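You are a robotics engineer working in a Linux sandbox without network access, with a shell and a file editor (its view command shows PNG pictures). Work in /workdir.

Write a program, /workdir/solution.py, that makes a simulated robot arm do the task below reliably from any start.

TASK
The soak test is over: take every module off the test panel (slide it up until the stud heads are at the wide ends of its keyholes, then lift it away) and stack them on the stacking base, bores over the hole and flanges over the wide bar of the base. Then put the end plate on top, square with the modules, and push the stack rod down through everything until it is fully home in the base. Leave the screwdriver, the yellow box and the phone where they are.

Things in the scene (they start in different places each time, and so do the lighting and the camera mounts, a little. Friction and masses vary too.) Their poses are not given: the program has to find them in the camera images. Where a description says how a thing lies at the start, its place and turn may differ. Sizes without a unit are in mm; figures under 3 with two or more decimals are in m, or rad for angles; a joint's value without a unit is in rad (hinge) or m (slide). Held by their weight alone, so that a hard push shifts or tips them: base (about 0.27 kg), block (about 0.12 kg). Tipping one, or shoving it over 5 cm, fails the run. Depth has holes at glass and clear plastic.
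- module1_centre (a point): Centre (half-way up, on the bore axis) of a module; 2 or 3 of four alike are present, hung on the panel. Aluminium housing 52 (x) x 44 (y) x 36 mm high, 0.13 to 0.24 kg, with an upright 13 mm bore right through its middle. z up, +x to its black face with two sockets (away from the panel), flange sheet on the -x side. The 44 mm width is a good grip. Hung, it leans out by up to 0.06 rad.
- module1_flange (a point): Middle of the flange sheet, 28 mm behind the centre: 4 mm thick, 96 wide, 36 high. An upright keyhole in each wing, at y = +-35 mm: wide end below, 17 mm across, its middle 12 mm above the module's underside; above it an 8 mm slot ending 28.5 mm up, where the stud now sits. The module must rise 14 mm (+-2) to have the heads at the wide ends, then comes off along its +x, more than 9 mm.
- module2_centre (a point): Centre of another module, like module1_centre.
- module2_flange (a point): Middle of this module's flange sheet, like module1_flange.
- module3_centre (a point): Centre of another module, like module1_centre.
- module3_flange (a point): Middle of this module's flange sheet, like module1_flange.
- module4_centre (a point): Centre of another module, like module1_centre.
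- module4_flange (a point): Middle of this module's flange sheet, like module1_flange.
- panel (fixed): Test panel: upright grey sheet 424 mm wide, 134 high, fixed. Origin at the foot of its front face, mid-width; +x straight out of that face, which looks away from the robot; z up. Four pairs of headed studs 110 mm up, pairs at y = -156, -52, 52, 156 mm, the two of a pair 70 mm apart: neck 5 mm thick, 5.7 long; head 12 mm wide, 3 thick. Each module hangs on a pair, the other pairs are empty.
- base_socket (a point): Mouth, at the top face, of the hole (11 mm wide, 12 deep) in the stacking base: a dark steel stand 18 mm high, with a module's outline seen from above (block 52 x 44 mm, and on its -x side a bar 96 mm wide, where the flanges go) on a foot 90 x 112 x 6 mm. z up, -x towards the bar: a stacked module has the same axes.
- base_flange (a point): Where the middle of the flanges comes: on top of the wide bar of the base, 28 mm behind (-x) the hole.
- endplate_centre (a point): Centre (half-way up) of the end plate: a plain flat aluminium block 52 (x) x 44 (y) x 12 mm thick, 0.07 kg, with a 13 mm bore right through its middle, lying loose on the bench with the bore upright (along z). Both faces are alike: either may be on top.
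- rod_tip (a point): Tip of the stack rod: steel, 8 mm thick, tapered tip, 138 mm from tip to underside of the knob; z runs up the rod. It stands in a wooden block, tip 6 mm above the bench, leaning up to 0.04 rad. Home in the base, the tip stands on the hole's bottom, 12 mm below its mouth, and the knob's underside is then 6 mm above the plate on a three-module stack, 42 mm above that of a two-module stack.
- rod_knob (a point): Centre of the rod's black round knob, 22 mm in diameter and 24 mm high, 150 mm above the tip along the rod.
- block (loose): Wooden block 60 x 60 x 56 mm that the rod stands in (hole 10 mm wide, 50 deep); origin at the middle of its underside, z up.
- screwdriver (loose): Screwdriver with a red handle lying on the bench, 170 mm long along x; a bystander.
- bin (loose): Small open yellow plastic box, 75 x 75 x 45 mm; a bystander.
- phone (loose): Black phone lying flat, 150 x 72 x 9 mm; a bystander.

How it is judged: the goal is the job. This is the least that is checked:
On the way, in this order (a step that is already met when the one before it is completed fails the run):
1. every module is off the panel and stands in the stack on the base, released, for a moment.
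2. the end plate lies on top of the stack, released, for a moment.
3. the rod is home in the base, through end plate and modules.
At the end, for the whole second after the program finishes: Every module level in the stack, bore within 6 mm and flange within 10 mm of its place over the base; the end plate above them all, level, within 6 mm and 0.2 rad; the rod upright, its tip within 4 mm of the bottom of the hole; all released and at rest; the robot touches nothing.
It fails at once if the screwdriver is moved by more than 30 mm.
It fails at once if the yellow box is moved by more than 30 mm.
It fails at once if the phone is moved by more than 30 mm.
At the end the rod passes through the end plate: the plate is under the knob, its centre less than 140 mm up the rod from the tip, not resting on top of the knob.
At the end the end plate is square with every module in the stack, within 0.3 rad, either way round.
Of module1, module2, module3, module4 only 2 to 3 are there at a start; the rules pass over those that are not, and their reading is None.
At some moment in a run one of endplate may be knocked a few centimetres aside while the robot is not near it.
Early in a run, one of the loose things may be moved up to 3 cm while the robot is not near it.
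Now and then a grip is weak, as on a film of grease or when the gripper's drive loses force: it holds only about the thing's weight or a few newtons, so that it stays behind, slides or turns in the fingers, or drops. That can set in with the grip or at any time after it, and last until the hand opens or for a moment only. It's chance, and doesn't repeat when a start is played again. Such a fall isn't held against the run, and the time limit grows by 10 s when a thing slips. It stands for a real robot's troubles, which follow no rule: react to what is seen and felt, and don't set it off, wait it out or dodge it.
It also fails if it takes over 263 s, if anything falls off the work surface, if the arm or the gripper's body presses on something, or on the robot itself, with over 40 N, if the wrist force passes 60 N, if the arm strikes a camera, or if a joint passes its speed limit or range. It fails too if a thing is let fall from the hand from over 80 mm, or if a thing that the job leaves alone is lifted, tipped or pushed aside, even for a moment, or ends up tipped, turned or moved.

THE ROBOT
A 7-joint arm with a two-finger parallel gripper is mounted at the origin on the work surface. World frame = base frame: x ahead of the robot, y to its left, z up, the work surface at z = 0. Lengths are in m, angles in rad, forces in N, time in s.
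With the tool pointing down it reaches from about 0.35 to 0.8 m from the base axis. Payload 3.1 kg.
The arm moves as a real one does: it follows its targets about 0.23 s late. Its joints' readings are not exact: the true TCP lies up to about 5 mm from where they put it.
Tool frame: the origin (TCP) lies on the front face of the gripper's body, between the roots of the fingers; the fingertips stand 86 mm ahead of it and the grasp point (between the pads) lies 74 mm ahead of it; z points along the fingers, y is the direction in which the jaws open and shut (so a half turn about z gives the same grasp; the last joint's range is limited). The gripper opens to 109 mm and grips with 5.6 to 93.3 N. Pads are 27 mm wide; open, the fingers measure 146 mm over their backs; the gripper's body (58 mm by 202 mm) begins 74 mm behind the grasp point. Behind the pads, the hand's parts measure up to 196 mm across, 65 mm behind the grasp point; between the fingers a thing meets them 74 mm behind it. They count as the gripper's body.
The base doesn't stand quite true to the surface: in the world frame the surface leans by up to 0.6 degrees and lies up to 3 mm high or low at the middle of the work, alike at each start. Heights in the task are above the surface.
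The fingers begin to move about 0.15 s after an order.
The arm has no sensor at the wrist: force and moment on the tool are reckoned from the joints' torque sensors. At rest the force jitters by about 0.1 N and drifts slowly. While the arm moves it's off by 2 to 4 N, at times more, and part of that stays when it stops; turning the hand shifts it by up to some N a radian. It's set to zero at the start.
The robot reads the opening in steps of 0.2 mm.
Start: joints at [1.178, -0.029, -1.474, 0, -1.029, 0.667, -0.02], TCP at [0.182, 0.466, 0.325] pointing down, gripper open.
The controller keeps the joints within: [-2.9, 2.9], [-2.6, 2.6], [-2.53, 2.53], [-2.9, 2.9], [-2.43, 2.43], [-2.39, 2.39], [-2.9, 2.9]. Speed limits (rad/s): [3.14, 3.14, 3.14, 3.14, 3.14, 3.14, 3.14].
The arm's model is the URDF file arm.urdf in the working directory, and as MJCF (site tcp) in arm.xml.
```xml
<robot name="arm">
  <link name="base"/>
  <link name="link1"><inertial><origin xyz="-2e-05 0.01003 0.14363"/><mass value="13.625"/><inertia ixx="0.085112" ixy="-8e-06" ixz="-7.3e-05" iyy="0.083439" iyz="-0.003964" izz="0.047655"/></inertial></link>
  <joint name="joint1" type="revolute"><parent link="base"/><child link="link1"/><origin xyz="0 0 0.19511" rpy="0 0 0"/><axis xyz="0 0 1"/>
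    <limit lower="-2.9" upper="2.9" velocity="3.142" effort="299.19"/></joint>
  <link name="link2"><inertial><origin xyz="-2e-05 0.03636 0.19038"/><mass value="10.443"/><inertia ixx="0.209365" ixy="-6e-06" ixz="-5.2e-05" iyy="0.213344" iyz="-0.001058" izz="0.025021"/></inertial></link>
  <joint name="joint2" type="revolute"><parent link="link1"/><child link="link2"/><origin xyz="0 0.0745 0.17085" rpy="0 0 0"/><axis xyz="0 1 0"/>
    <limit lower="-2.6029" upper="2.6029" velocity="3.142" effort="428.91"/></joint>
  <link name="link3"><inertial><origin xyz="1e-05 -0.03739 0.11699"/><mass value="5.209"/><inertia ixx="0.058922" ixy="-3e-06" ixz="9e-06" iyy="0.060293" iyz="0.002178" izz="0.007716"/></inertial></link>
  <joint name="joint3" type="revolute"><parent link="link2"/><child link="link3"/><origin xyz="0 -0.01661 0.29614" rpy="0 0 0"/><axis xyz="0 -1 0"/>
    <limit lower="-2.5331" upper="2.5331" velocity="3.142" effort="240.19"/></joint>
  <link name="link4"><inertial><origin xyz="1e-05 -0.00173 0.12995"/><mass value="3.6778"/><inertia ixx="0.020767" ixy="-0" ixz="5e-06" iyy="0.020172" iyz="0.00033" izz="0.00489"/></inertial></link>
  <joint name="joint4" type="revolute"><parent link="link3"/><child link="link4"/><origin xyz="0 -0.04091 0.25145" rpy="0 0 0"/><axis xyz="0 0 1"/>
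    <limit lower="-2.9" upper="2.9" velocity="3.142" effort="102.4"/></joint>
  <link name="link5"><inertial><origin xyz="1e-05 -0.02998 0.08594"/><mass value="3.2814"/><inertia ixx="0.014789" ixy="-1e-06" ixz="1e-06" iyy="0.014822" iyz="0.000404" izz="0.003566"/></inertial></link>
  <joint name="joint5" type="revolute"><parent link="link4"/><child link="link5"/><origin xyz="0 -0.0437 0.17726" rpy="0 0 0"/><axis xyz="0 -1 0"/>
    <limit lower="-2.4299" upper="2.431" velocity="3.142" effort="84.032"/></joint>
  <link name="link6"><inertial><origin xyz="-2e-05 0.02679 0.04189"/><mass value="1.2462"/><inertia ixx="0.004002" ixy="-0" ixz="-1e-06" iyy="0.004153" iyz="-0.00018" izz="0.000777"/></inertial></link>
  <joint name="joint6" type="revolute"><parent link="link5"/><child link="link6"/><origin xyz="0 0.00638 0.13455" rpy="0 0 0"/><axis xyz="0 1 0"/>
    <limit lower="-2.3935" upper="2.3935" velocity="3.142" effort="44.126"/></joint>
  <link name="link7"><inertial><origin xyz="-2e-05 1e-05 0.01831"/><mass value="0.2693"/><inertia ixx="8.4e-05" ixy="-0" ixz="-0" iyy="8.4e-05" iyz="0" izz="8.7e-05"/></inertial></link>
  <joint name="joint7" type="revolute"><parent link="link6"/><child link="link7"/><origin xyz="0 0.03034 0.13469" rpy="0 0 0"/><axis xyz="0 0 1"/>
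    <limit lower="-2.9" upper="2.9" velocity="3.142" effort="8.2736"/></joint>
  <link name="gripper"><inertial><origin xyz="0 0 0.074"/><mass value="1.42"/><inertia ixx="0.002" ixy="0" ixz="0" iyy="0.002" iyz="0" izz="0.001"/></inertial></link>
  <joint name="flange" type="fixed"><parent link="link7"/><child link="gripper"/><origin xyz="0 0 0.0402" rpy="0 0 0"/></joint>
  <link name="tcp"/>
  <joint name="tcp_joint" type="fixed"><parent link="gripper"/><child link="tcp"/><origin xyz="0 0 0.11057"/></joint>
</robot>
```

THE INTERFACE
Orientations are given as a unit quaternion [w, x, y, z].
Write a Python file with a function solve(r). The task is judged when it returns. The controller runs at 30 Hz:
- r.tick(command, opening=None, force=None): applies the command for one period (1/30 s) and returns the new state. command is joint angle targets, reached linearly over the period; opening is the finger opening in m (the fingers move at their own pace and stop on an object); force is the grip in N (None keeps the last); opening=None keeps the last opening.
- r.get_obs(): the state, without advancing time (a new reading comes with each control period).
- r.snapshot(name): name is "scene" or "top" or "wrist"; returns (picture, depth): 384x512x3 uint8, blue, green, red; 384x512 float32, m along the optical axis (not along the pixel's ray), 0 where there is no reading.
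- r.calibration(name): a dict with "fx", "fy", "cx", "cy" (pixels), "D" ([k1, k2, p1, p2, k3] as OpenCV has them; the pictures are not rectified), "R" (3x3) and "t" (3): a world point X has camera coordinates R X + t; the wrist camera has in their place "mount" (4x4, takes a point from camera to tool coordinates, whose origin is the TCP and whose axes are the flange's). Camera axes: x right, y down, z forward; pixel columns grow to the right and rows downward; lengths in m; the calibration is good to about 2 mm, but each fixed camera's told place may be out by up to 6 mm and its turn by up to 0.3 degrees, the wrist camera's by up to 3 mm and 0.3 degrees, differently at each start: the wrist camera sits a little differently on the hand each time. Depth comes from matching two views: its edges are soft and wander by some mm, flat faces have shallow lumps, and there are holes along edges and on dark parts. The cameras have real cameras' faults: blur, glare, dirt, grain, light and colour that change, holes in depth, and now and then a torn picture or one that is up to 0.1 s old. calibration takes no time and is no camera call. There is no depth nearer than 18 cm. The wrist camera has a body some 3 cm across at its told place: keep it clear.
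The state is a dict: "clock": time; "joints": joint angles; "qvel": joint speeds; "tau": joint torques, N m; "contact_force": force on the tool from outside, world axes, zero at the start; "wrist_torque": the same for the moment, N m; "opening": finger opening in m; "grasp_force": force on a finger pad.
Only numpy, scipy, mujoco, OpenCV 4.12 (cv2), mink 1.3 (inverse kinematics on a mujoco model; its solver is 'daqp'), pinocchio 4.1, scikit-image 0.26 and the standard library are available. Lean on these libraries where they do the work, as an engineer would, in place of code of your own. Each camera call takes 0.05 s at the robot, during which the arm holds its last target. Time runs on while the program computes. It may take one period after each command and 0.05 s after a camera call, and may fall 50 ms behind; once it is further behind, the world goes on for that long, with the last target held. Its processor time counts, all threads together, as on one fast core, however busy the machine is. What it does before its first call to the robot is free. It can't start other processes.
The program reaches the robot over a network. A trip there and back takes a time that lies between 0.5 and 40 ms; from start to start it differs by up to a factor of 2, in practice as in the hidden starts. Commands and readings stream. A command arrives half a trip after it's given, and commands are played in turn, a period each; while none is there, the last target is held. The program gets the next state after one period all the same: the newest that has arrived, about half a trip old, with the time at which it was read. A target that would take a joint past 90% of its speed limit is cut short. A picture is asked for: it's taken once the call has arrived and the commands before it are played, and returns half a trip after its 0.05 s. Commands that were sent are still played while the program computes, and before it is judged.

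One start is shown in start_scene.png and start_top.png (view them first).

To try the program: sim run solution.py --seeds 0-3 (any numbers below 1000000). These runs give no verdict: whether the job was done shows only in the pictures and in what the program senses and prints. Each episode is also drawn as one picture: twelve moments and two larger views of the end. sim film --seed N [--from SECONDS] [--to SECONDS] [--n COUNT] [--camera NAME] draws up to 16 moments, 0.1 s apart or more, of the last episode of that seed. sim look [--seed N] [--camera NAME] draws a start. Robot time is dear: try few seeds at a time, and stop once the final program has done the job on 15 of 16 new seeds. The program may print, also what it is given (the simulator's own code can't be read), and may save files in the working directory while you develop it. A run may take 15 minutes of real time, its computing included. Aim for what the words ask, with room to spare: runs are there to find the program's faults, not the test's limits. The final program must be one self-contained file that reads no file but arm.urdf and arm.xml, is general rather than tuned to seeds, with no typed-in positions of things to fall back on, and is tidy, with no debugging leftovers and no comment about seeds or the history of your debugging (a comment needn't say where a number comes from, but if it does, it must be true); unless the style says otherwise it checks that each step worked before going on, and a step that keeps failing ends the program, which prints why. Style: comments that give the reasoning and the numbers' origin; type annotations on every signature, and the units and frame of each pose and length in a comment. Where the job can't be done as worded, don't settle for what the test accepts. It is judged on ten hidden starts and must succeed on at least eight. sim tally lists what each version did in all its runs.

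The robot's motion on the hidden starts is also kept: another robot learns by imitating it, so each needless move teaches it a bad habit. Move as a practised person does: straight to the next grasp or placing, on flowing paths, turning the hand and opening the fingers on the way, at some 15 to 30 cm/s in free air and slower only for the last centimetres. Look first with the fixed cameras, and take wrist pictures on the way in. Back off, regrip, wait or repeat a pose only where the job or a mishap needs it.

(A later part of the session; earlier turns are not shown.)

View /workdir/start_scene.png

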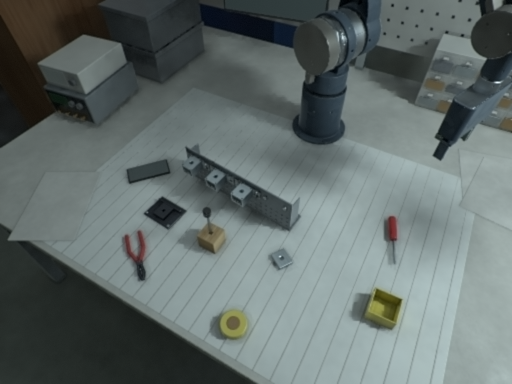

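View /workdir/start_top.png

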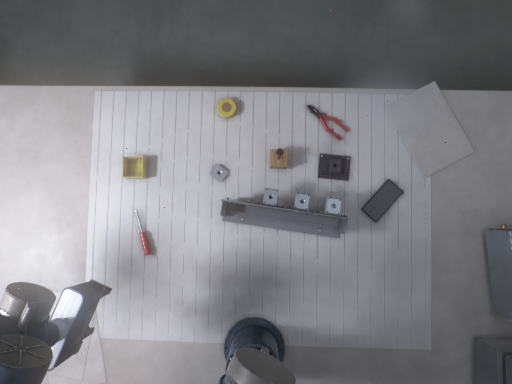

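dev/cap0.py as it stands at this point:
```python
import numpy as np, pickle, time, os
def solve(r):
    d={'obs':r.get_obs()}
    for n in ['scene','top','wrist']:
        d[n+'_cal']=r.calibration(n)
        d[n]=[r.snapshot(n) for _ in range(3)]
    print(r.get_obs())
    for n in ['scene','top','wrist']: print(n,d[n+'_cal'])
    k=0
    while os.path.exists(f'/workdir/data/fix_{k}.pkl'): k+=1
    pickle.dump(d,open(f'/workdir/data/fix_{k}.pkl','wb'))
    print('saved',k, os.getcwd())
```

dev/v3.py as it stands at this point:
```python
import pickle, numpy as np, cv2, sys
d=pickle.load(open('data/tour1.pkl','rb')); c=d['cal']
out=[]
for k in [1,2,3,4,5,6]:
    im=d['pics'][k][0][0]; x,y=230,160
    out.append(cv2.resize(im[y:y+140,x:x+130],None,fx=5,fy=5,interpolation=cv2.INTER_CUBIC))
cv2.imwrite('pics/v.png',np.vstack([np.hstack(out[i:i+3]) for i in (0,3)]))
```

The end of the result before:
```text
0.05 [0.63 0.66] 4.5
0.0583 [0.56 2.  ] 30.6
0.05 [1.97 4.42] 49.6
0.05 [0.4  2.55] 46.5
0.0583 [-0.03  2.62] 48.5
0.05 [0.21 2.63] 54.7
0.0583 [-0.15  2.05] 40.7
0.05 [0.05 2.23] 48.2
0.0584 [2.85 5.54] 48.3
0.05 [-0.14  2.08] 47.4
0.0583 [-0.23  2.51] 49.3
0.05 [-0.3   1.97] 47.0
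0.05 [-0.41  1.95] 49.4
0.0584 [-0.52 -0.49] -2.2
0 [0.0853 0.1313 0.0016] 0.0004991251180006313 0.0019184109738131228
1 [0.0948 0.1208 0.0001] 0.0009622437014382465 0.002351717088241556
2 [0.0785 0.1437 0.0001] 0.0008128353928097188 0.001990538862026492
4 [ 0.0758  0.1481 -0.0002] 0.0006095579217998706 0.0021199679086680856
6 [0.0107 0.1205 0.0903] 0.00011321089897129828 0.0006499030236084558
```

```bash
cd /workdir; cat > dev/p1.py <<'E'
from __future__ import annotations

from collections import deque
from collections.abc import Callable, Sequence
from dataclasses import dataclass
from typing import Any

import cv2
import mink
import mujoco
import numpy as np
from scipy.spatial.transform import Rotation

Array = np.ndarray
MM = 0.001
UP = np.array([0.0, 0.0, 1.0])


# ---------------------------------------------------------------- geometry

def frame(x: float = 0.0, y: float = 0.0, z: float = 0.0,
          yaw: float = 0.0, pitch: float = 0.0, roll: float = 0.0) -> Array:
    """Pose from a position (m) and turns about z, y and x in that order (rad)."""
    pose = np.eye(4)
    pose[:3, :3] = Rotation.from_euler("ZYX", [yaw, pitch, roll]).as_matrix()
    pose[:3, 3] = x, y, z
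    return pose


def yaw_of(pose: Array) -> float:
    """Heading (rad) of a pose's x axis."""
    return float(np.arctan2(pose[1, 0], pose[0, 0]))


def carry(pose: Array, points: Array) -> Array:
    """Points (m) given in the frame of `pose`, in the frame that `pose` is given in."""
    return points @ pose[:3, :3].T + pose[:3, 3]


def box(x: tuple[float, float], y: tuple[float, float], z: tuple[float, float]) -> Array:
    """A box from its spans (mm), as the 4x4 map (m) of the cube [-1, 1]^3 onto it."""
    spans = np.array([x, y, z]) * MM
    result = np.diag([*np.abs(spans[:, 1] - spans[:, 0]) / 2, 1.0])
    result[:3, 3] = spans.mean(axis=1)
    return result


def gaps(first: Array, second: Array) -> Array:
    """Gap (m, negative: overlap) between boxes, broadcast; measured along their face
    normals, so never more than the true distance."""
    first, second = np.broadcast_arrays(first, second)
    sides = np.concatenate([first[..., :3, :3], second[..., :3, :3]], axis=-1)
    axes = np.swapaxes(sides / np.linalg.norm(sides, axis=-2, keepdims=True), -1, -2)
    apart = np.abs(axes @ (first - second)[..., :3, 3:])[..., 0]
    return (apart - np.abs(axes @ sides).sum(axis=-1)).max(axis=-1)


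def hidden(points: Array, eye: Array, boxes: Array) -> Array:
    """Which points a box hides from `eye` (all in one frame, m)."""
    inverse = np.linalg.inv(boxes)
    start = (inverse[:, :3, :3] @ eye + inverse[:, :3, 3])[:, :, None]
    ray = inverse[:, :3, :3] @ (points - eye).T + 1e-12
    near, far = (-1 - start) / ray, (1 - start) / ray
    enter, leave = np.minimum(near, far).max(axis=1), np.maximum(near, far).min(axis=1)
    return ((enter < leave) & (enter < 1) & (leave > 0)).any(axis=0)


# ---------------------------------------------------------------- pictures

class Lens:
    """A camera's optics: turns its pictures into those of an ideal pinhole camera."""

    def __init__(self, calibration: dict[str, Any]) -> None:
        c = calibration
        self.matrix = np.array([[c["fx"], 0, c["cx"]], [0, c["fy"], c["cy"]], [0, 0, 1.0]])
        self.maps = cv2.initUndistortRectifyMap(self.matrix, np.asarray(c["D"]), None,
                                                self.matrix, (512, 384), cv2.CV_32FC1)
        pixels = np.dstack([*np.meshgrid(np.arange(512), np.arange(384)), np.ones((384, 512))])
        self.rays = (pixels @ np.linalg.inv(self.matrix).T).astype(np.float32)


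class View:
    """A picture with its depth turned into heights above the bench seen in that same
    picture, which takes the bench's lean and the camera's height error out of them."""

    def __init__(self, shot: tuple[Array, Array], lens: Lens, pose: Array) -> None:
        self.lens, self.pose = lens, pose  # pose: camera in the world
        self.eye = pose[:3, 3]
        self.projection = lens.matrix @ np.linalg.inv(pose)[:3]
        self.colour = cv2.remap(shot[0], *lens.maps, cv2.INTER_LINEAR).astype(np.float32)
        self.depth = cv2.remap(shot[1], *lens.maps, cv2.INTER_NEAREST)
        self.depth[self.depth <= 0] = np.nan
        self.normal, self.offset = self._fit_bench()  # the bench is normal . p = offset (world, m)
        along = (pose[:3, :3].T @ self.normal).astype(np.float32)
        self.heights = self.depth * (lens.rays @ along) + np.float32(self.normal @ self.eye - self.offset)

    def points(self, step: int) -> Array:
        """World points (m) of every `step`-th pixel that has depth."""
        depth = self.depth[::step, ::step]
        seen = np.isfinite(depth)
        return carry(self.pose, self.lens.rays[::step, ::step][seen] * depth[seen, None])

    def _fit_bench(self) -> tuple[Array, float]:
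        """The plane of the many points near z = 0, with things on it trimmed away."""
        points = self.points(5)
        points = points[(np.abs(points[:, 2]) < 0.04) & (np.hypot(points[:, 0], points[:, 1]) < 0.9)]
        if len(points) < 100:
            return UP, 0.0
        basis = np.column_stack([points[:, :2], np.ones(len(points))])
        error = points[:, 2] - np.median(points[:, 2])
        for _ in range(5):
            keep = np.abs(error) <= 2.5 * np.median(np.abs(error))
            slope = np.linalg.lstsq(basis[keep], points[keep, 2], rcond=None)[0]
            error = points[:, 2] - basis @ slope
        normal = np.array([-slope[0], -slope[1], 1.0])
        return normal / np.linalg.norm(normal), float(slope[2] / np.linalg.norm(normal))

    def height_of(self, points: Array) -> Array:
        """Height (m) of world points above the bench."""
        return points @ self.normal - self.offset

    def level(self, x: float, y: float, height: float, yaw: float = 0.0) -> Array:
        """World pose at (x, y), `height` above the bench (m), level with it, headed `yaw` (rad)."""
        pose = np.eye(4)
        side = np.cross(self.normal, [np.cos(yaw), np.sin(yaw), 0.0])
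        side /= np.linalg.norm(side)
        pose[:3, :3] = np.column_stack([np.cross(side, self.normal), side, self.normal])
        pose[:3, 3] = x, y, (height + self.offset - self.normal[:2] @ (x, y)) / self.normal[2]
        return pose

    def pixels(self, points: Array) -> Array:
        """Pixels (column, row) of world points (m)."""
        scaled = points @ self.projection[:, :3].T + self.projection[:, 3]
        return scaled[:, :2] / scaled[:, 2:]


class Plan:
    """A view redrawn on a square grid that lies `height` (m) above the bench, `reach` (m)
    to each side of `centre` (world x, y), so that whatever lies there has its true shape."""

    def __init__(self, view: View, centre: Sequence[float], height: float, reach: float, cell: float) -> None:
        self.view, self.height, self.cell = view, height, cell
        self.size = 2 * int(reach / cell) + 1
        corner = -(self.size // 2) * cell
        self.pose = view.level(centre[0], centre[1], height) @ frame(corner, corner)
        self.to_world = self.pose @ np.array([[cell, 0, 0], [0, cell, 0], [0, 0, 0], [0, 0, 1.0]])

    def points(self) -> Array:
        """World points (m) of the cells."""
        index = np.arange(self.size)
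        return np.dstack([*np.meshgrid(index, index), np.ones((self.size,) * 2)]) @ self.to_world[:3].T

    def draw(self, image: Array) -> Array:
        """An image of the view on this grid; NaN outside the picture."""
        return cv2.warpPerspective(image, self.view.projection @ self.to_world, (self.size,) * 2,
                                   flags=cv2.INTER_NEAREST | cv2.WARP_INVERSE_MAP, borderValue=[np.nan] * 3)

    def surface(self) -> Array:
        """+1 where depth finds a surface at this height, -1 where it sees through to
        something lower, 0 where it has a hole or something higher is in the way."""
        band = min(self.height / 2, 6 * MM)
        above = self.draw(self.view.heights) - self.height
        return np.where(above < 2 * band, np.clip(1 + above / band, -1, 1), 0).astype(np.float32)

    def darkness(self) -> Array:
        """+1 where the picture is under half as bright as the bench is, -1 where as bright."""
        grey = self.draw(self.view.colour).mean(axis=2)
        bench = np.nanpercentile(grey, 70) if np.isfinite(grey).any() else 1.0
        return np.nan_to_num(np.clip((0.65 - grey / bench) / 0.25, -1, 1)).astype(np.float32)

    def match(self, evidence: Array, size: tuple[float, float], yaws: Sequence[float],
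              bore: float = 0.0, rounded: bool = False) -> tuple[Array, float]:
        """Find a flat face of `size` with a `bore` (mm) in a map of evidence for it. Returns
        its world pose, and a score: 1 if all evidence is for it inside and against it around."""
        half = int((np.hypot(*size) / 2 + 8) * MM / self.cell)
        u, v = np.meshgrid(*[np.arange(-half, half + 1) * self.cell / MM] * 2)
        padded = np.pad(evidence, half)
        best = (-np.inf, (0, 0), 0.0)
        for yaw in yaws:
            x, y = u * np.cos(yaw) + v * np.sin(yaw), v * np.cos(yaw) - u * np.sin(yaw)
            out = (np.hypot(x, y) - size[0] / 2 if rounded
                   else np.maximum(np.abs(x) - size[0] / 2, np.abs(y) - size[1] / 2))
            inside = np.clip(0.5 - np.maximum(out, bore / 2 - np.hypot(x, y)) * MM / self.cell, 0, 1)
            around = (1 - inside) * (out < 8)
            template = (inside / inside.sum() - around / around.sum()).astype(np.float32) / 2
            _, score, _, where = cv2.minMaxLoc(cv2.matchTemplate(padded, template, cv2.TM_CCORR))
            best = max(best, (score, where, yaw))
        score, (column, row), yaw = best
        return self.pose @ frame(column * self.cell, row * self.cell, 0.0, yaw), score
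E
cat > dev/t1.py <<'E'
import pickle,sys,time,glob
exec(open('dev/p1.py').read())
np.set_printoptions(linewidth=200,suppress=True,precision=3)
def views(d,n):
    c=d[n+'_cal']; T=np.eye(4); T[:3,:3]=c['R']; T[:3,3]=c['t']; L=Lens(c)
    return [View(s,L,np.linalg.inv(T)) for s in d[n]]
out=[]
for k in range(8):
    d=pickle.load(open(f'data/fix_{k}.pkl','rb'))
    top=views(d,'top'); sc=views(d,'scene')
    row=[]
    for vs in (top,sc):
        ps=[Plan(v,(.55,0),.012,.48,.003) for v in vs]
        for e in (ps[0].surface(),np.mean([p.surface() for p in ps],0)):
            t=time.time(); p,s=ps[0].match(e,(52,44),np.arange(0,np.pi/2,.25)); 
            P=ps[0].points(); e2=e.copy(); e2[np.linalg.norm(P-p[:3,3],axis=2)<.04]=-1
            p2,s2=ps[0].match(e2,(52,44),np.arange(0,np.pi/2,.25))
            print(k,p[:2,3],round(s,2),p2[:2,3],round(s2,2),end=' | ')
            row.append(((e.T[::-1,::-1][50:220]+1)*127).astype(np.uint8))
    print()
    p=Plan(top[0],(.55,0),.006,.48,.003); e=p.darkness();row.append(((e.T[::-1,::-1][50:220]+1)*127).astype(np.uint8))
    out.append(np.hstack(row))
cv2.imwrite('pics/v.png',np.vstack(out))
E
python3 dev/t1.py
```

View /workdir/pics/v.png

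```text
0 [ 0.625 -0.069] 0.5 [0.382 0.399] 0.47 | 0 [ 0.625 -0.069] 0.44 [0.382 0.393] 0.41 | 0 [ 0.622 -0.066] 0.51 [0.364 0.396] 0.43 | 0 [ 0.625 -0.066] 0.5 [0.838 0.126] 0.36 | 
1 [ 0.544 -0.093] 0.43 [0.403 0.423] 0.39 | 1 [0.4   0.423] 0.4 [ 0.547 -0.096] 0.39 | 1 [0.364 0.423] 0.44 [ 0.556 -0.09 ] 0.4 | 1 [0.85  0.105] 0.41 [0.364 0.423] 0.39 | 
2 [0.373 0.396] 0.48 [0.568 0.063] 0.38 | 2 [0.373 0.396] 0.43 [0.568 0.066] 0.37 | 2 [0.577 0.048] 0.42 [0.406 0.39 ] 0.4 | 2 [0.577 0.045] 0.44 [0.409 0.39 ] 0.38 | 
3 [ 0.586 -0.063] 0.49 [0.853 0.135] 0.37 | 3 [ 0.589 -0.063] 0.45 [0.403 0.393] 0.35 | 3 [ 0.574 -0.057] 0.51 [0.433 0.393] 0.41 | 3 [ 0.574 -0.057] 0.5 [0.43  0.393] 0.39 | 
4 [ 0.697 -0.006] 0.54 [0.592 0.243] 0.42 | 4 [ 0.697 -0.006] 0.5 [0.406 0.408] 0.41 | 4 [0.361 0.396] 0.48 [ 0.697 -0.009] 0.48 | 4 [ 0.697 -0.009] 0.49 [0.361 0.396] 0.4 | 
5 [0.403 0.402] 0.41 [0.88  0.117] 0.38 | 5 [0.403 0.402] 0.44 [0.652 0.237] 0.37 | 5 [ 0.634 -0.222] 0.54 [0.871 0.123] 0.38 | 5 [ 0.634 -0.222] 0.51 [0.871 0.123] 0.36 | 
6 [ 0.661 -0.255] 0.42 [0.358 0.396] 0.4 | 6 [ 0.67  -0.003] 0.44 [0.355 0.396] 0.39 | 6 [0.676 0.003] 0.5 [0.346 0.387] 0.45 | 6 [ 0.676 -0.003] 0.5 [0.349 0.387] 0.42 | 
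7 [0.376 0.426] 0.43 [ 0.631 -0.   ] 0.42 | 7 [ 0.631 -0.003] 0.45 [0.379 0.423] 0.43 | 7 [ 0.634 -0.003] 0.56 [0.34  0.414] 0.41 | 7 [ 0.634 -0.003] 0.52 [0.382 0.417] 0.39 |
```

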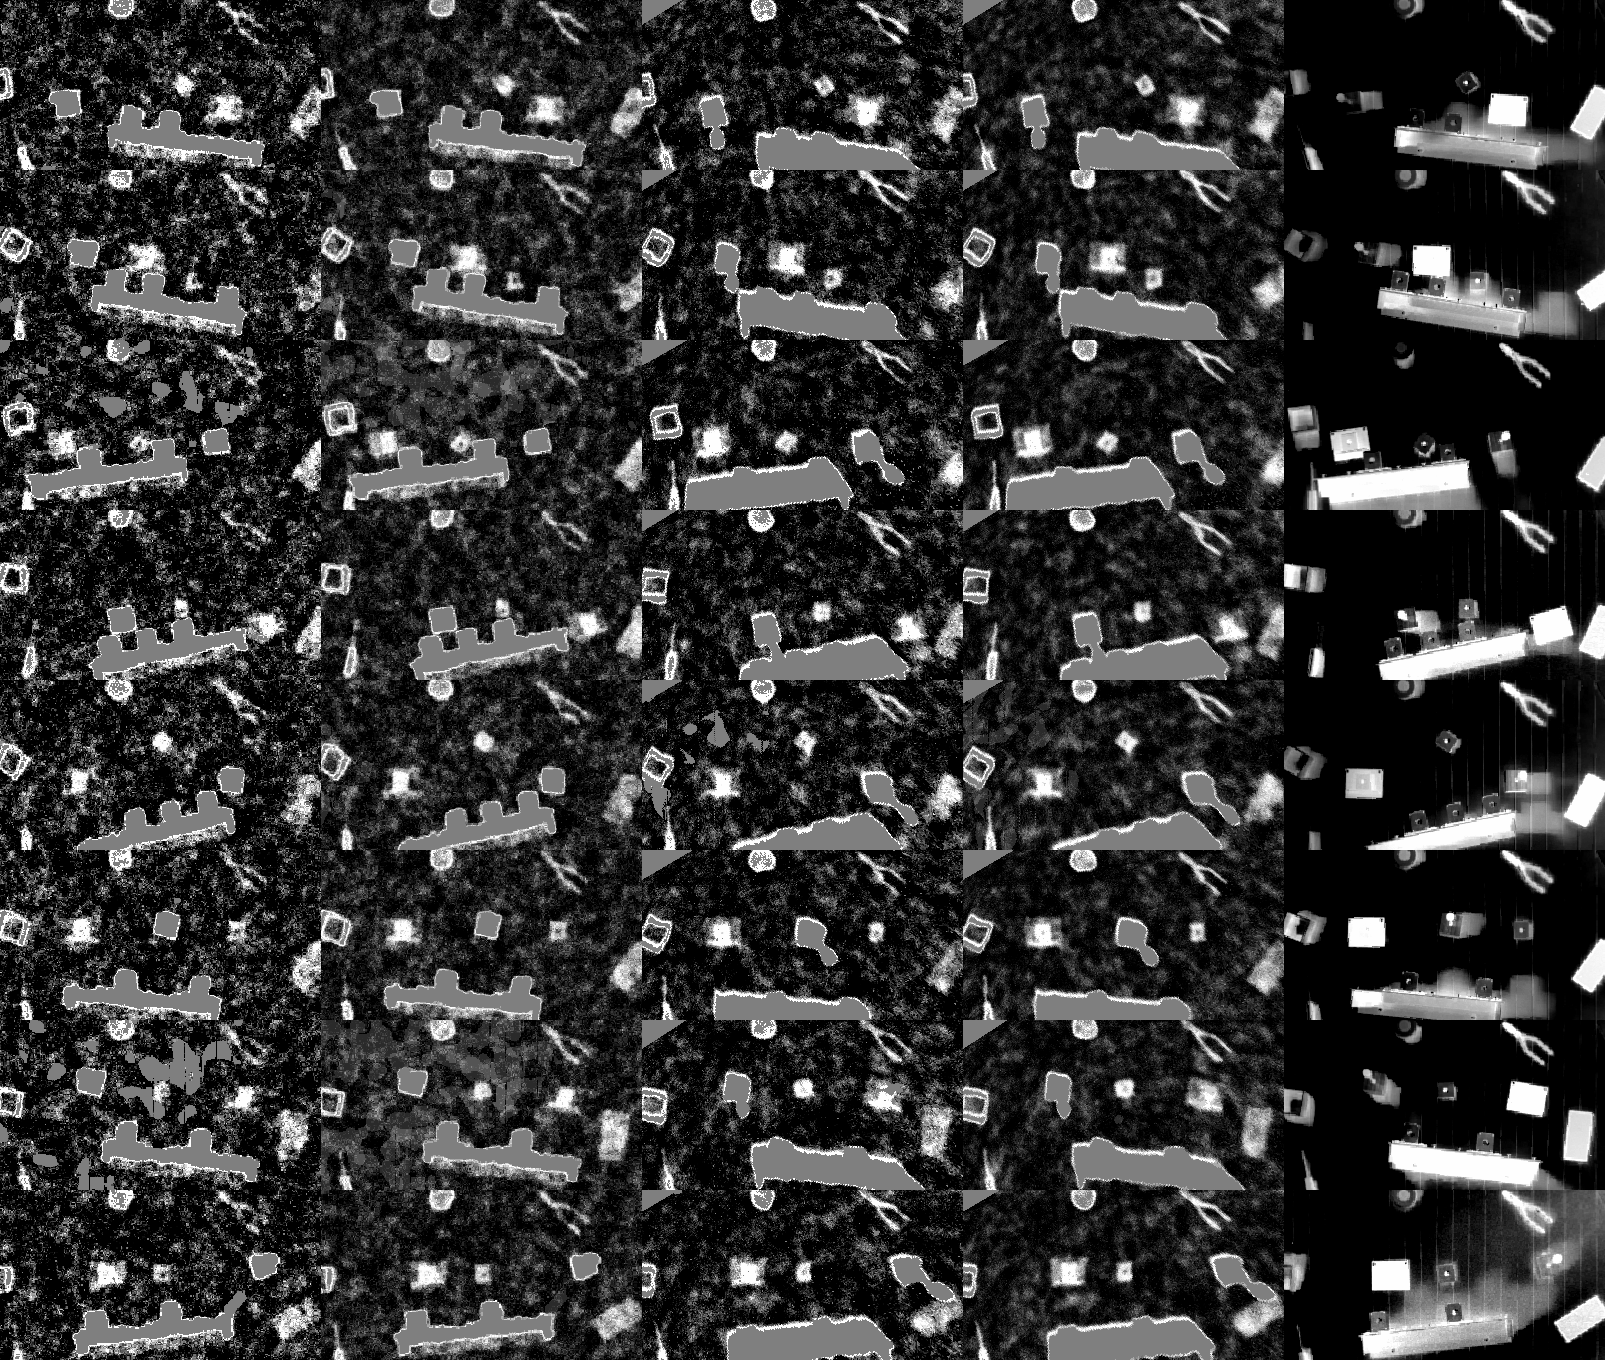

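```bash
cd /workdir; cat > dev/cap0.py <<'E'
import numpy as np, pickle, os
def solve(r):
    d={'obs':r.get_obs()}
    for n in ['scene','top','wrist']:
        d[n+'_cal']=r.calibration(n)
        d[n]=[r.snapshot(n) for _ in range(1+(n=='wrist'))]
    k=0
    while True:
        try: f=open(f'/workdir/data/fix_{k}.pkl','xb'); break
        except FileExistsError: k+=1
    pickle.dump(d,f); f.close(); print('saved',k)
E
time sim run dev/cap0.py --seeds 8-27 | grep -E "seed|saved" | paste - - 
cat > dev/p2.py <<'E'


# ---------------------------------------------------------------- the first look, with the fixed cameras

class Trouble(Exception):
    """A step did not work; the message says why."""


SLOTS = (-156 * MM, -52 * MM, 52 * MM, 156 * MM)  # stud pairs along the panel's y
# A hung module's centre in the panel's frame: flange against the face, underside 84 mm up
# (studs at 110 mm, their middles 26 mm up the flange), leaning out as the studs' play allows.
HUNG = frame(31 * MM, 0.0, 100.5 * MM, pitch=0.055)
FOOT_SHIFT = -4 * MM  # the middle of the base's foot along its x, from the hole; measured in pictures
FOOT_SCREWS = np.array([[32, 48, 7.5], [32, -48, 7.5]]) * MM  # bright heads; from below the hole, measured


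def within_reach(points: Array) -> Array:
    """Which world points (m) lie where the arm can work."""
    radius = np.hypot(points[..., 0], points[..., 1])
    return (radius > 0.33) & (radius < 0.82) & (points[..., 0] > 0.15)


def find_panel(scene: View) -> Array:
    """World pose of the panel: the upright sheet that most points at its height lie on."""
    points = scene.points(1)
    heights = scene.height_of(points)
    flat = points[within_reach(points) & (heights > 65 * MM) & (heights < 140 * MM), :2]
    if len(flat) < 200:
        raise Trouble("the scene camera does not see the panel")
    best = (0, 0.0, 0.0)
    for yaw in np.arange(-np.pi / 2, np.pi / 2, 0.01):
        counts, bins = np.histogram(flat @ (np.cos(yaw), np.sin(yaw)), 200, (-0.8, 0.8))
        best = max(best, (counts.max(), yaw, bins[counts.argmax()] + 4 * MM))
    _, yaw, distance = best
    face = flat[np.abs(flat @ (np.cos(yaw), np.sin(yaw)) - distance) < 10 * MM]
    dx, dy, *middle = cv2.fitLine(face.astype(np.float32), cv2.DIST_HUBER, 0.002, 1e-4, 1e-4).ravel()
    along = (face - middle) @ (dx, dy)
    # Keep the 424 mm (plus noise) that hold most points: the rod may stand in line with the panel.
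    start = max(np.percentile(along, np.arange(20)), key=lambda s: np.sum((along >= s) & (along < s + 0.44)))
    ends = np.percentile(along[(along >= start - 0.01) & (along < start + 0.45)], [1, 99])
    x, y = middle + ends.mean() * np.array([dx, dy])
    outward = np.sign(dy * x - dx * y) * np.array([dy, -dx])
    return scene.level(x, y, 0.0, np.arctan2(outward[1], outward[0]))


def find_modules(views: Sequence[View], panel: Array) -> list[Array]:
    """World poses of the modules: the stud pairs that have a module's top in front of them."""
    found = []
    for slot in SLOTS:
        pose = panel @ frame(y=slot) @ HUNG
        seen = []
        for view in views:
            # The outer part of the top only: nearer in, the panel itself is as high.
            middle = carry(pose, np.array([8 * MM, 0.0, 0.0]))
            seen.append(Plan(view, middle, 118 * MM, 15 * MM, 3 * MM).surface().mean())
        if np.mean(seen) > -0.2:  # an empty place gives -1, a module about 0.5
            found.append(pose)
    if not 2 <= len(found) <= 3:
        raise Trouble(f"{len(found)} modules seen on the panel, where 2 or 3 should hang")
    return found


def bench_plans(views: Sequence[View], height: float) -> list[Plan]:
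    """The arm's working area in each view, at `height` (m) above the bench."""
    return [Plan(view, (0.5, 0.0), height, 0.55, 4 * MM) for view in views]


def vivid(plan: Plan) -> Array:
    """Which cells are strongly coloured (wood, red, yellow) rather than grey."""
    colour = np.nan_to_num(plan.draw(plan.view.colour))
    return colour[..., 2] - colour[..., 0] > 0.3 * colour[..., 2] + 10


def find_block(views: Sequence[View]) -> Array:
    """World pose of the middle of the wooden block's top."""
    plans = bench_plans(views, 56 * MM)
    evidence = np.mean([np.minimum(p.surface(), vivid(p)) for p in plans], axis=0, dtype=np.float32)
    evidence[~within_reach(plans[0].points())] = -1
    pose, score = plans[0].match(evidence, (60, 60), np.arange(0, np.pi / 2, 0.2))
    print('   block',score,end=' ')
    if score < 0.4:
        raise Trouble("the fixed cameras do not show the rod's block")
    return pose


def find_base(views: Sequence[View], panel: Array) -> Array:
    """World pose of the base's socket: a dark foot of the right size with a raised middle."""
    plans = bench_plans(views, 6 * MM)
    points = plans[0].points()
    evidence = np.mean([p.darkness() * (p.draw(p.view.heights) < 30 * MM) for p in plans], axis=0, dtype=np.float32)
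    evidence[~within_reach(points) | (carry(np.linalg.inv(panel), points)[..., 0] < 0)] = -1
    rough, score = plans[0].match(evidence, (90, 112), np.arange(0, np.pi, 0.2))
    print('   base',score,end=' ')
    if score < 0.35:
        raise Trouble("the fixed cameras do not show the stacking base")
    near = Plan(views[0], rough[:2, 3], 6 * MM, 0.1, 2 * MM)
    evidence = near.darkness() * (near.draw(near.view.heights) < 30 * MM)
    foot, _ = near.match(evidence, (90, 112), yaw_of(rough) + np.arange(-0.2, 0.21, 0.04))
    # The foot looks the same turned by half: its two bright screws mark the +x side.
    ways = [foot @ frame(yaw=yaw) @ frame(-FOOT_SHIFT, 0.0, -6 * MM) for yaw in (0.0, np.pi)]
    grey = views[0].colour.mean(axis=2)
    spots = cv2.dilate(cv2.morphologyEx(grey, cv2.MORPH_TOPHAT, np.ones((4, 4))), np.ones((3, 3)))
    glints = [spots[tuple(np.round(views[0].pixels(carry(way, FOOT_SCREWS))).astype(int).T[::-1])].sum() for way in ways]
    print(np.round(glints),end=' ')
    return ways[int(np.argmax(glints))] @ frame(z=18 * MM)


def find_plate(views: Sequence[View], panel: Array, base: Array) -> Array:
    """World pose of the end plate's centre; its turn is only rough from this far."""
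    plans = bench_plans(views, 12 * MM)
    points = plans[0].points()
    evidence = np.mean([np.where(vivid(p), -1, p.surface()) for p in plans], axis=0, dtype=np.float32)
    on_base = (np.abs(carry(np.linalg.inv(base), points)[..., :2]) < (55 * MM, 62 * MM)).all(axis=-1)
    evidence[~within_reach(points) | on_base | (carry(np.linalg.inv(panel), points)[..., 0] < 0)] = -1
    pose, score = plans[0].match(evidence, (52, 44), np.arange(0, np.pi / 2, 0.3))
    e2=evidence.copy(); e2[np.linalg.norm(points-pose[:3,3],axis=2)<.04]=-1
    print('   plate',score,plans[0].match(e2, (52, 44), np.arange(0, np.pi / 2, 0.3))[1],end=' ')
    if score < 0.25:
        raise Trouble("the fixed cameras do not show the end plate")
    return pose @ frame(z=-6 * MM)
E
cat > dev/t2.py <<'E'
import pickle,sys,time,glob
exec(open('dev/p1.py').read()+open('dev/p2.py').read())
np.set_printoptions(linewidth=200,suppress=True,precision=3)
import builtins
def print(*a,**k): builtins.print(*[round(x,2) if isinstance(x,float) else x for x in a],**k)
def views(d,n):
    c=d[n+'_cal']; T=np.eye(4); T[:3,:3]=c['R']; T[:3,3]=c['t']; L=Lens(c)
    return View(d[n][0],L,np.linalg.inv(T))
out=[];S=[]
for k in range(28):
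    d=pickle.load(open(f'data/fix_{k}.pkl','rb'))
    vs=[views(d,'top'),views(d,'scene')]; t=time.time(); print(k,end=' ')
    pa=find_panel(vs[1]); mo=find_modules(vs,pa); bl=find_block(vs); ba=find_base(vs,pa); pl=find_plate(vs,pa,ba)
    print('t',time.time()-t,len(mo))
    I=np.linalg.inv(pa)
    S.append([*pa[:2,3],yaw_of(pa),*(I@ba)[:2,3],yaw_of(ba),*(I@bl)[:2,3],*(I@pl)[:2,3],*[np.linalg.norm((a-b)[:2,3]) for a,b in((ba,bl),(ba,pl),(bl,pl))]])
    im=cv2.resize(vs[0].colour.astype(np.uint8),None,fx=2,fy=2)
    for T,(a,b),z in [(pa,(2,424),134),(bl,(60,60),0),(ba,(90,112),-12),(pl,(52,44),6)]+[(m,(52,44),18) for m in mo]:
        P=np.array([[a/2,0,z],[a/2,b/2,z],[-a/2,b/2,z],[-a/2,-b/2,z],[a/2,-b/2,z],[a/2,0,z],[0,0,z]])*MM
        cv2.polylines(im,[(vs[0].pixels(carry(T,P))*2+.5).round().astype(np.int32)],False,(0,0,255))
    out.append(im[280:490,280:760])
cv2.imwrite('pics/v.png',np.vstack([np.hstack(out[i:i+4]) for i in range(0,28,4)]))
print(np.array(S))
E
python3 dev/t2.py
```

View /workdir/pics/v.png

```text
seed 8: ran (1.52 s)	    saved 9
seed 9: ran (1.52 s)	    saved 10
seed 10: ran (1.52 s)	    saved 11
seed 11: ran (1.52 s)	    saved 8
seed 12: ran (1.52 s)	    saved 12
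seed 13: ran (1.52 s)	    saved 13
seed 14: ran (1.52 s)	    saved 15
seed 15: ran (1.51 s)	    saved 14
seed 16: ran (1.52 s)	    saved 18
seed 17: ran (1.52 s)	    saved 16
seed 18: ran (1.52 s)	    saved 17
seed 19: ran (1.52 s)	    saved 19
seed 20: ran (1.52 s)	    saved 21
seed 21: ran (1.52 s)	    saved 20
seed 22: ran (1.52 s)	    saved 23
seed 23: ran (1.52 s)	    saved 22
seed 24: ran (1.52 s)	    saved 24
seed 25: ran (1.52 s)	    saved 27
seed 26: ran (1.52 s)	    saved 26
seed 27: ran (1.52 s)	    saved 25
0    block 0.31 

real	1m50.218s
user	0m0.091s
sys	0m0.074s
Traceback (most recent call last):
  File "/workdir/dev/t2.py", line 13, in <module>
    pa=find_panel(vs[1]); mo=find_modules(vs,pa); bl=find_block(vs); ba=find_base(vs,pa); pl=find_plate(vs,pa,ba)
                                                     ~~~~~~~~~~^^^^
  File "<string>", line 271, in find_block
Trouble: the fixed cameras do not show the rod's block
```

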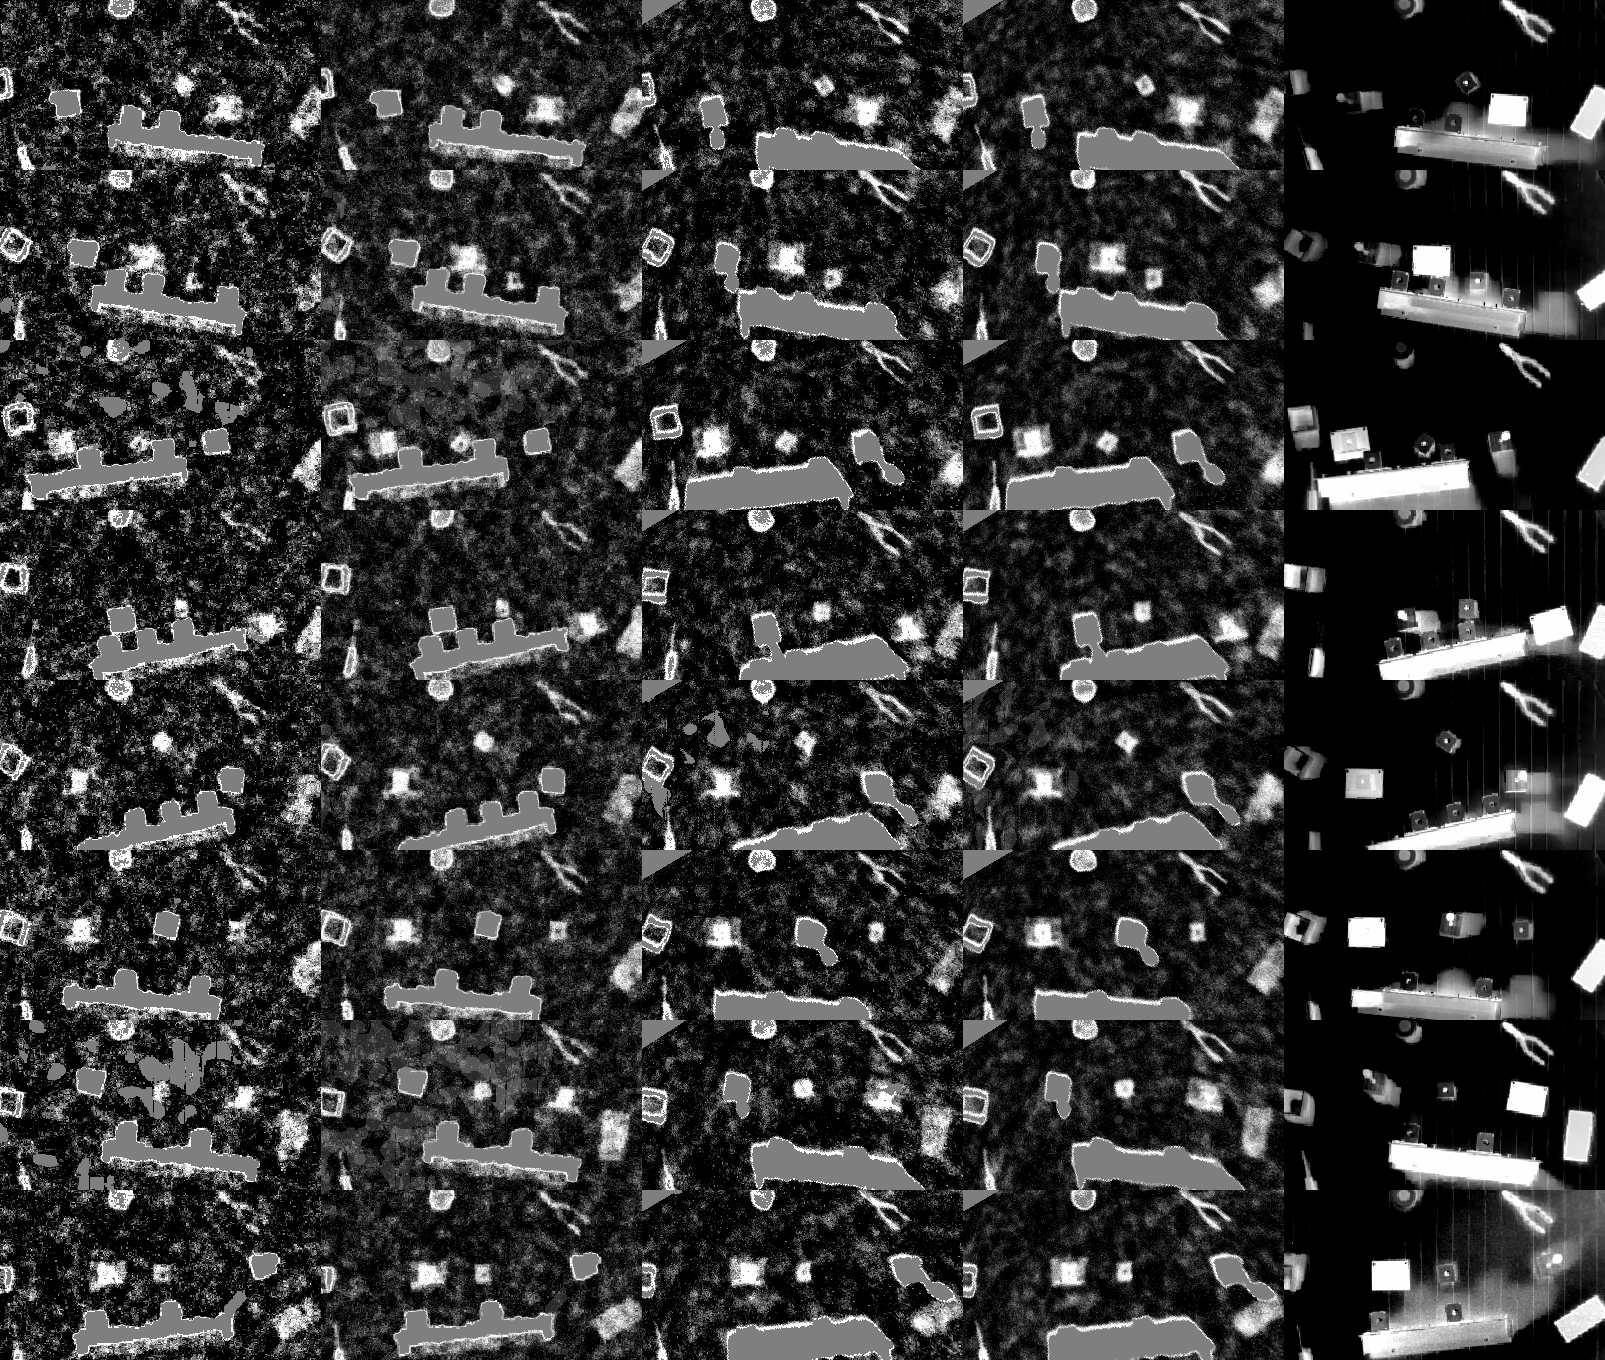

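```bash
cd /workdir; python3 - <<'E'
s=open('dev/p2.py').read()
s=s.replace('''    colour = np.nan_to_num(plan.draw(plan.view.colour))
    return colour[..., 2] - colour[..., 0] > 0.3 * colour[..., 2] + 10''','''    colour = plan.draw(cv2.blur(plan.view.colour, (3, 3)))
    warmth = (colour[..., 2] - colour[..., 0]) / (colour[..., 2] + colour[..., 0] + 20)
    return warmth - np.nanmedian(warmth) > 0.07  # against the bench, as the light's colour varies''')
s=s.replace("if score < 0.4:","if score < 0.2:").replace("if score < 0.35:","if score < 0.15:").replace("if score < 0.25:","if score < 0.15:")
open('dev/p2.py','w').write(s)
E
python3 dev/t2.py
```

View /workdir/pics/v.png

```text
0    block 0.54    base 0.56 [ 36. 108.]    plate 0.49 0.31 t 0.45 2
1    block 0.47    base 0.61 [108.   8.]    plate 0.37 0.23 t 0.41 3
2    block 0.48    base 0.59 [ 44. 145.]    plate 0.34 0.22 t 0.39 2
3    block 0.53    base 0.49 [53. 51.]    plate 0.42 0.31 t 0.44 3
4    block 0.57    base 0.74 [72. 10.]    plate 0.48 0.43 t 0.35 3
5    block 0.54    base 0.77 [98.  9.]    plate 0.41 0.32 t 0.4 2
6    block 0.57    base 0.64 [21. 87.]    plate 0.42 0.24 t 0.35 2
7    block 0.44    base 0.63 [151.  11.]    plate 0.53 0.23 t 0.32 2
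8 
Traceback (most recent call last):
  File "/workdir/dev/t2.py", line 13, in <module>
    pa=find_panel(vs[1]); mo=find_modules(vs,pa); bl=find_block(vs); ba=find_base(vs,pa); pl=find_plate(vs,pa,ba)
                             ~~~~~~~~~~~~^^^^^^^
  File "<string>", line 248, in find_modules
Trouble: 1 modules seen on the panel, where 2 or 3 should hang
```

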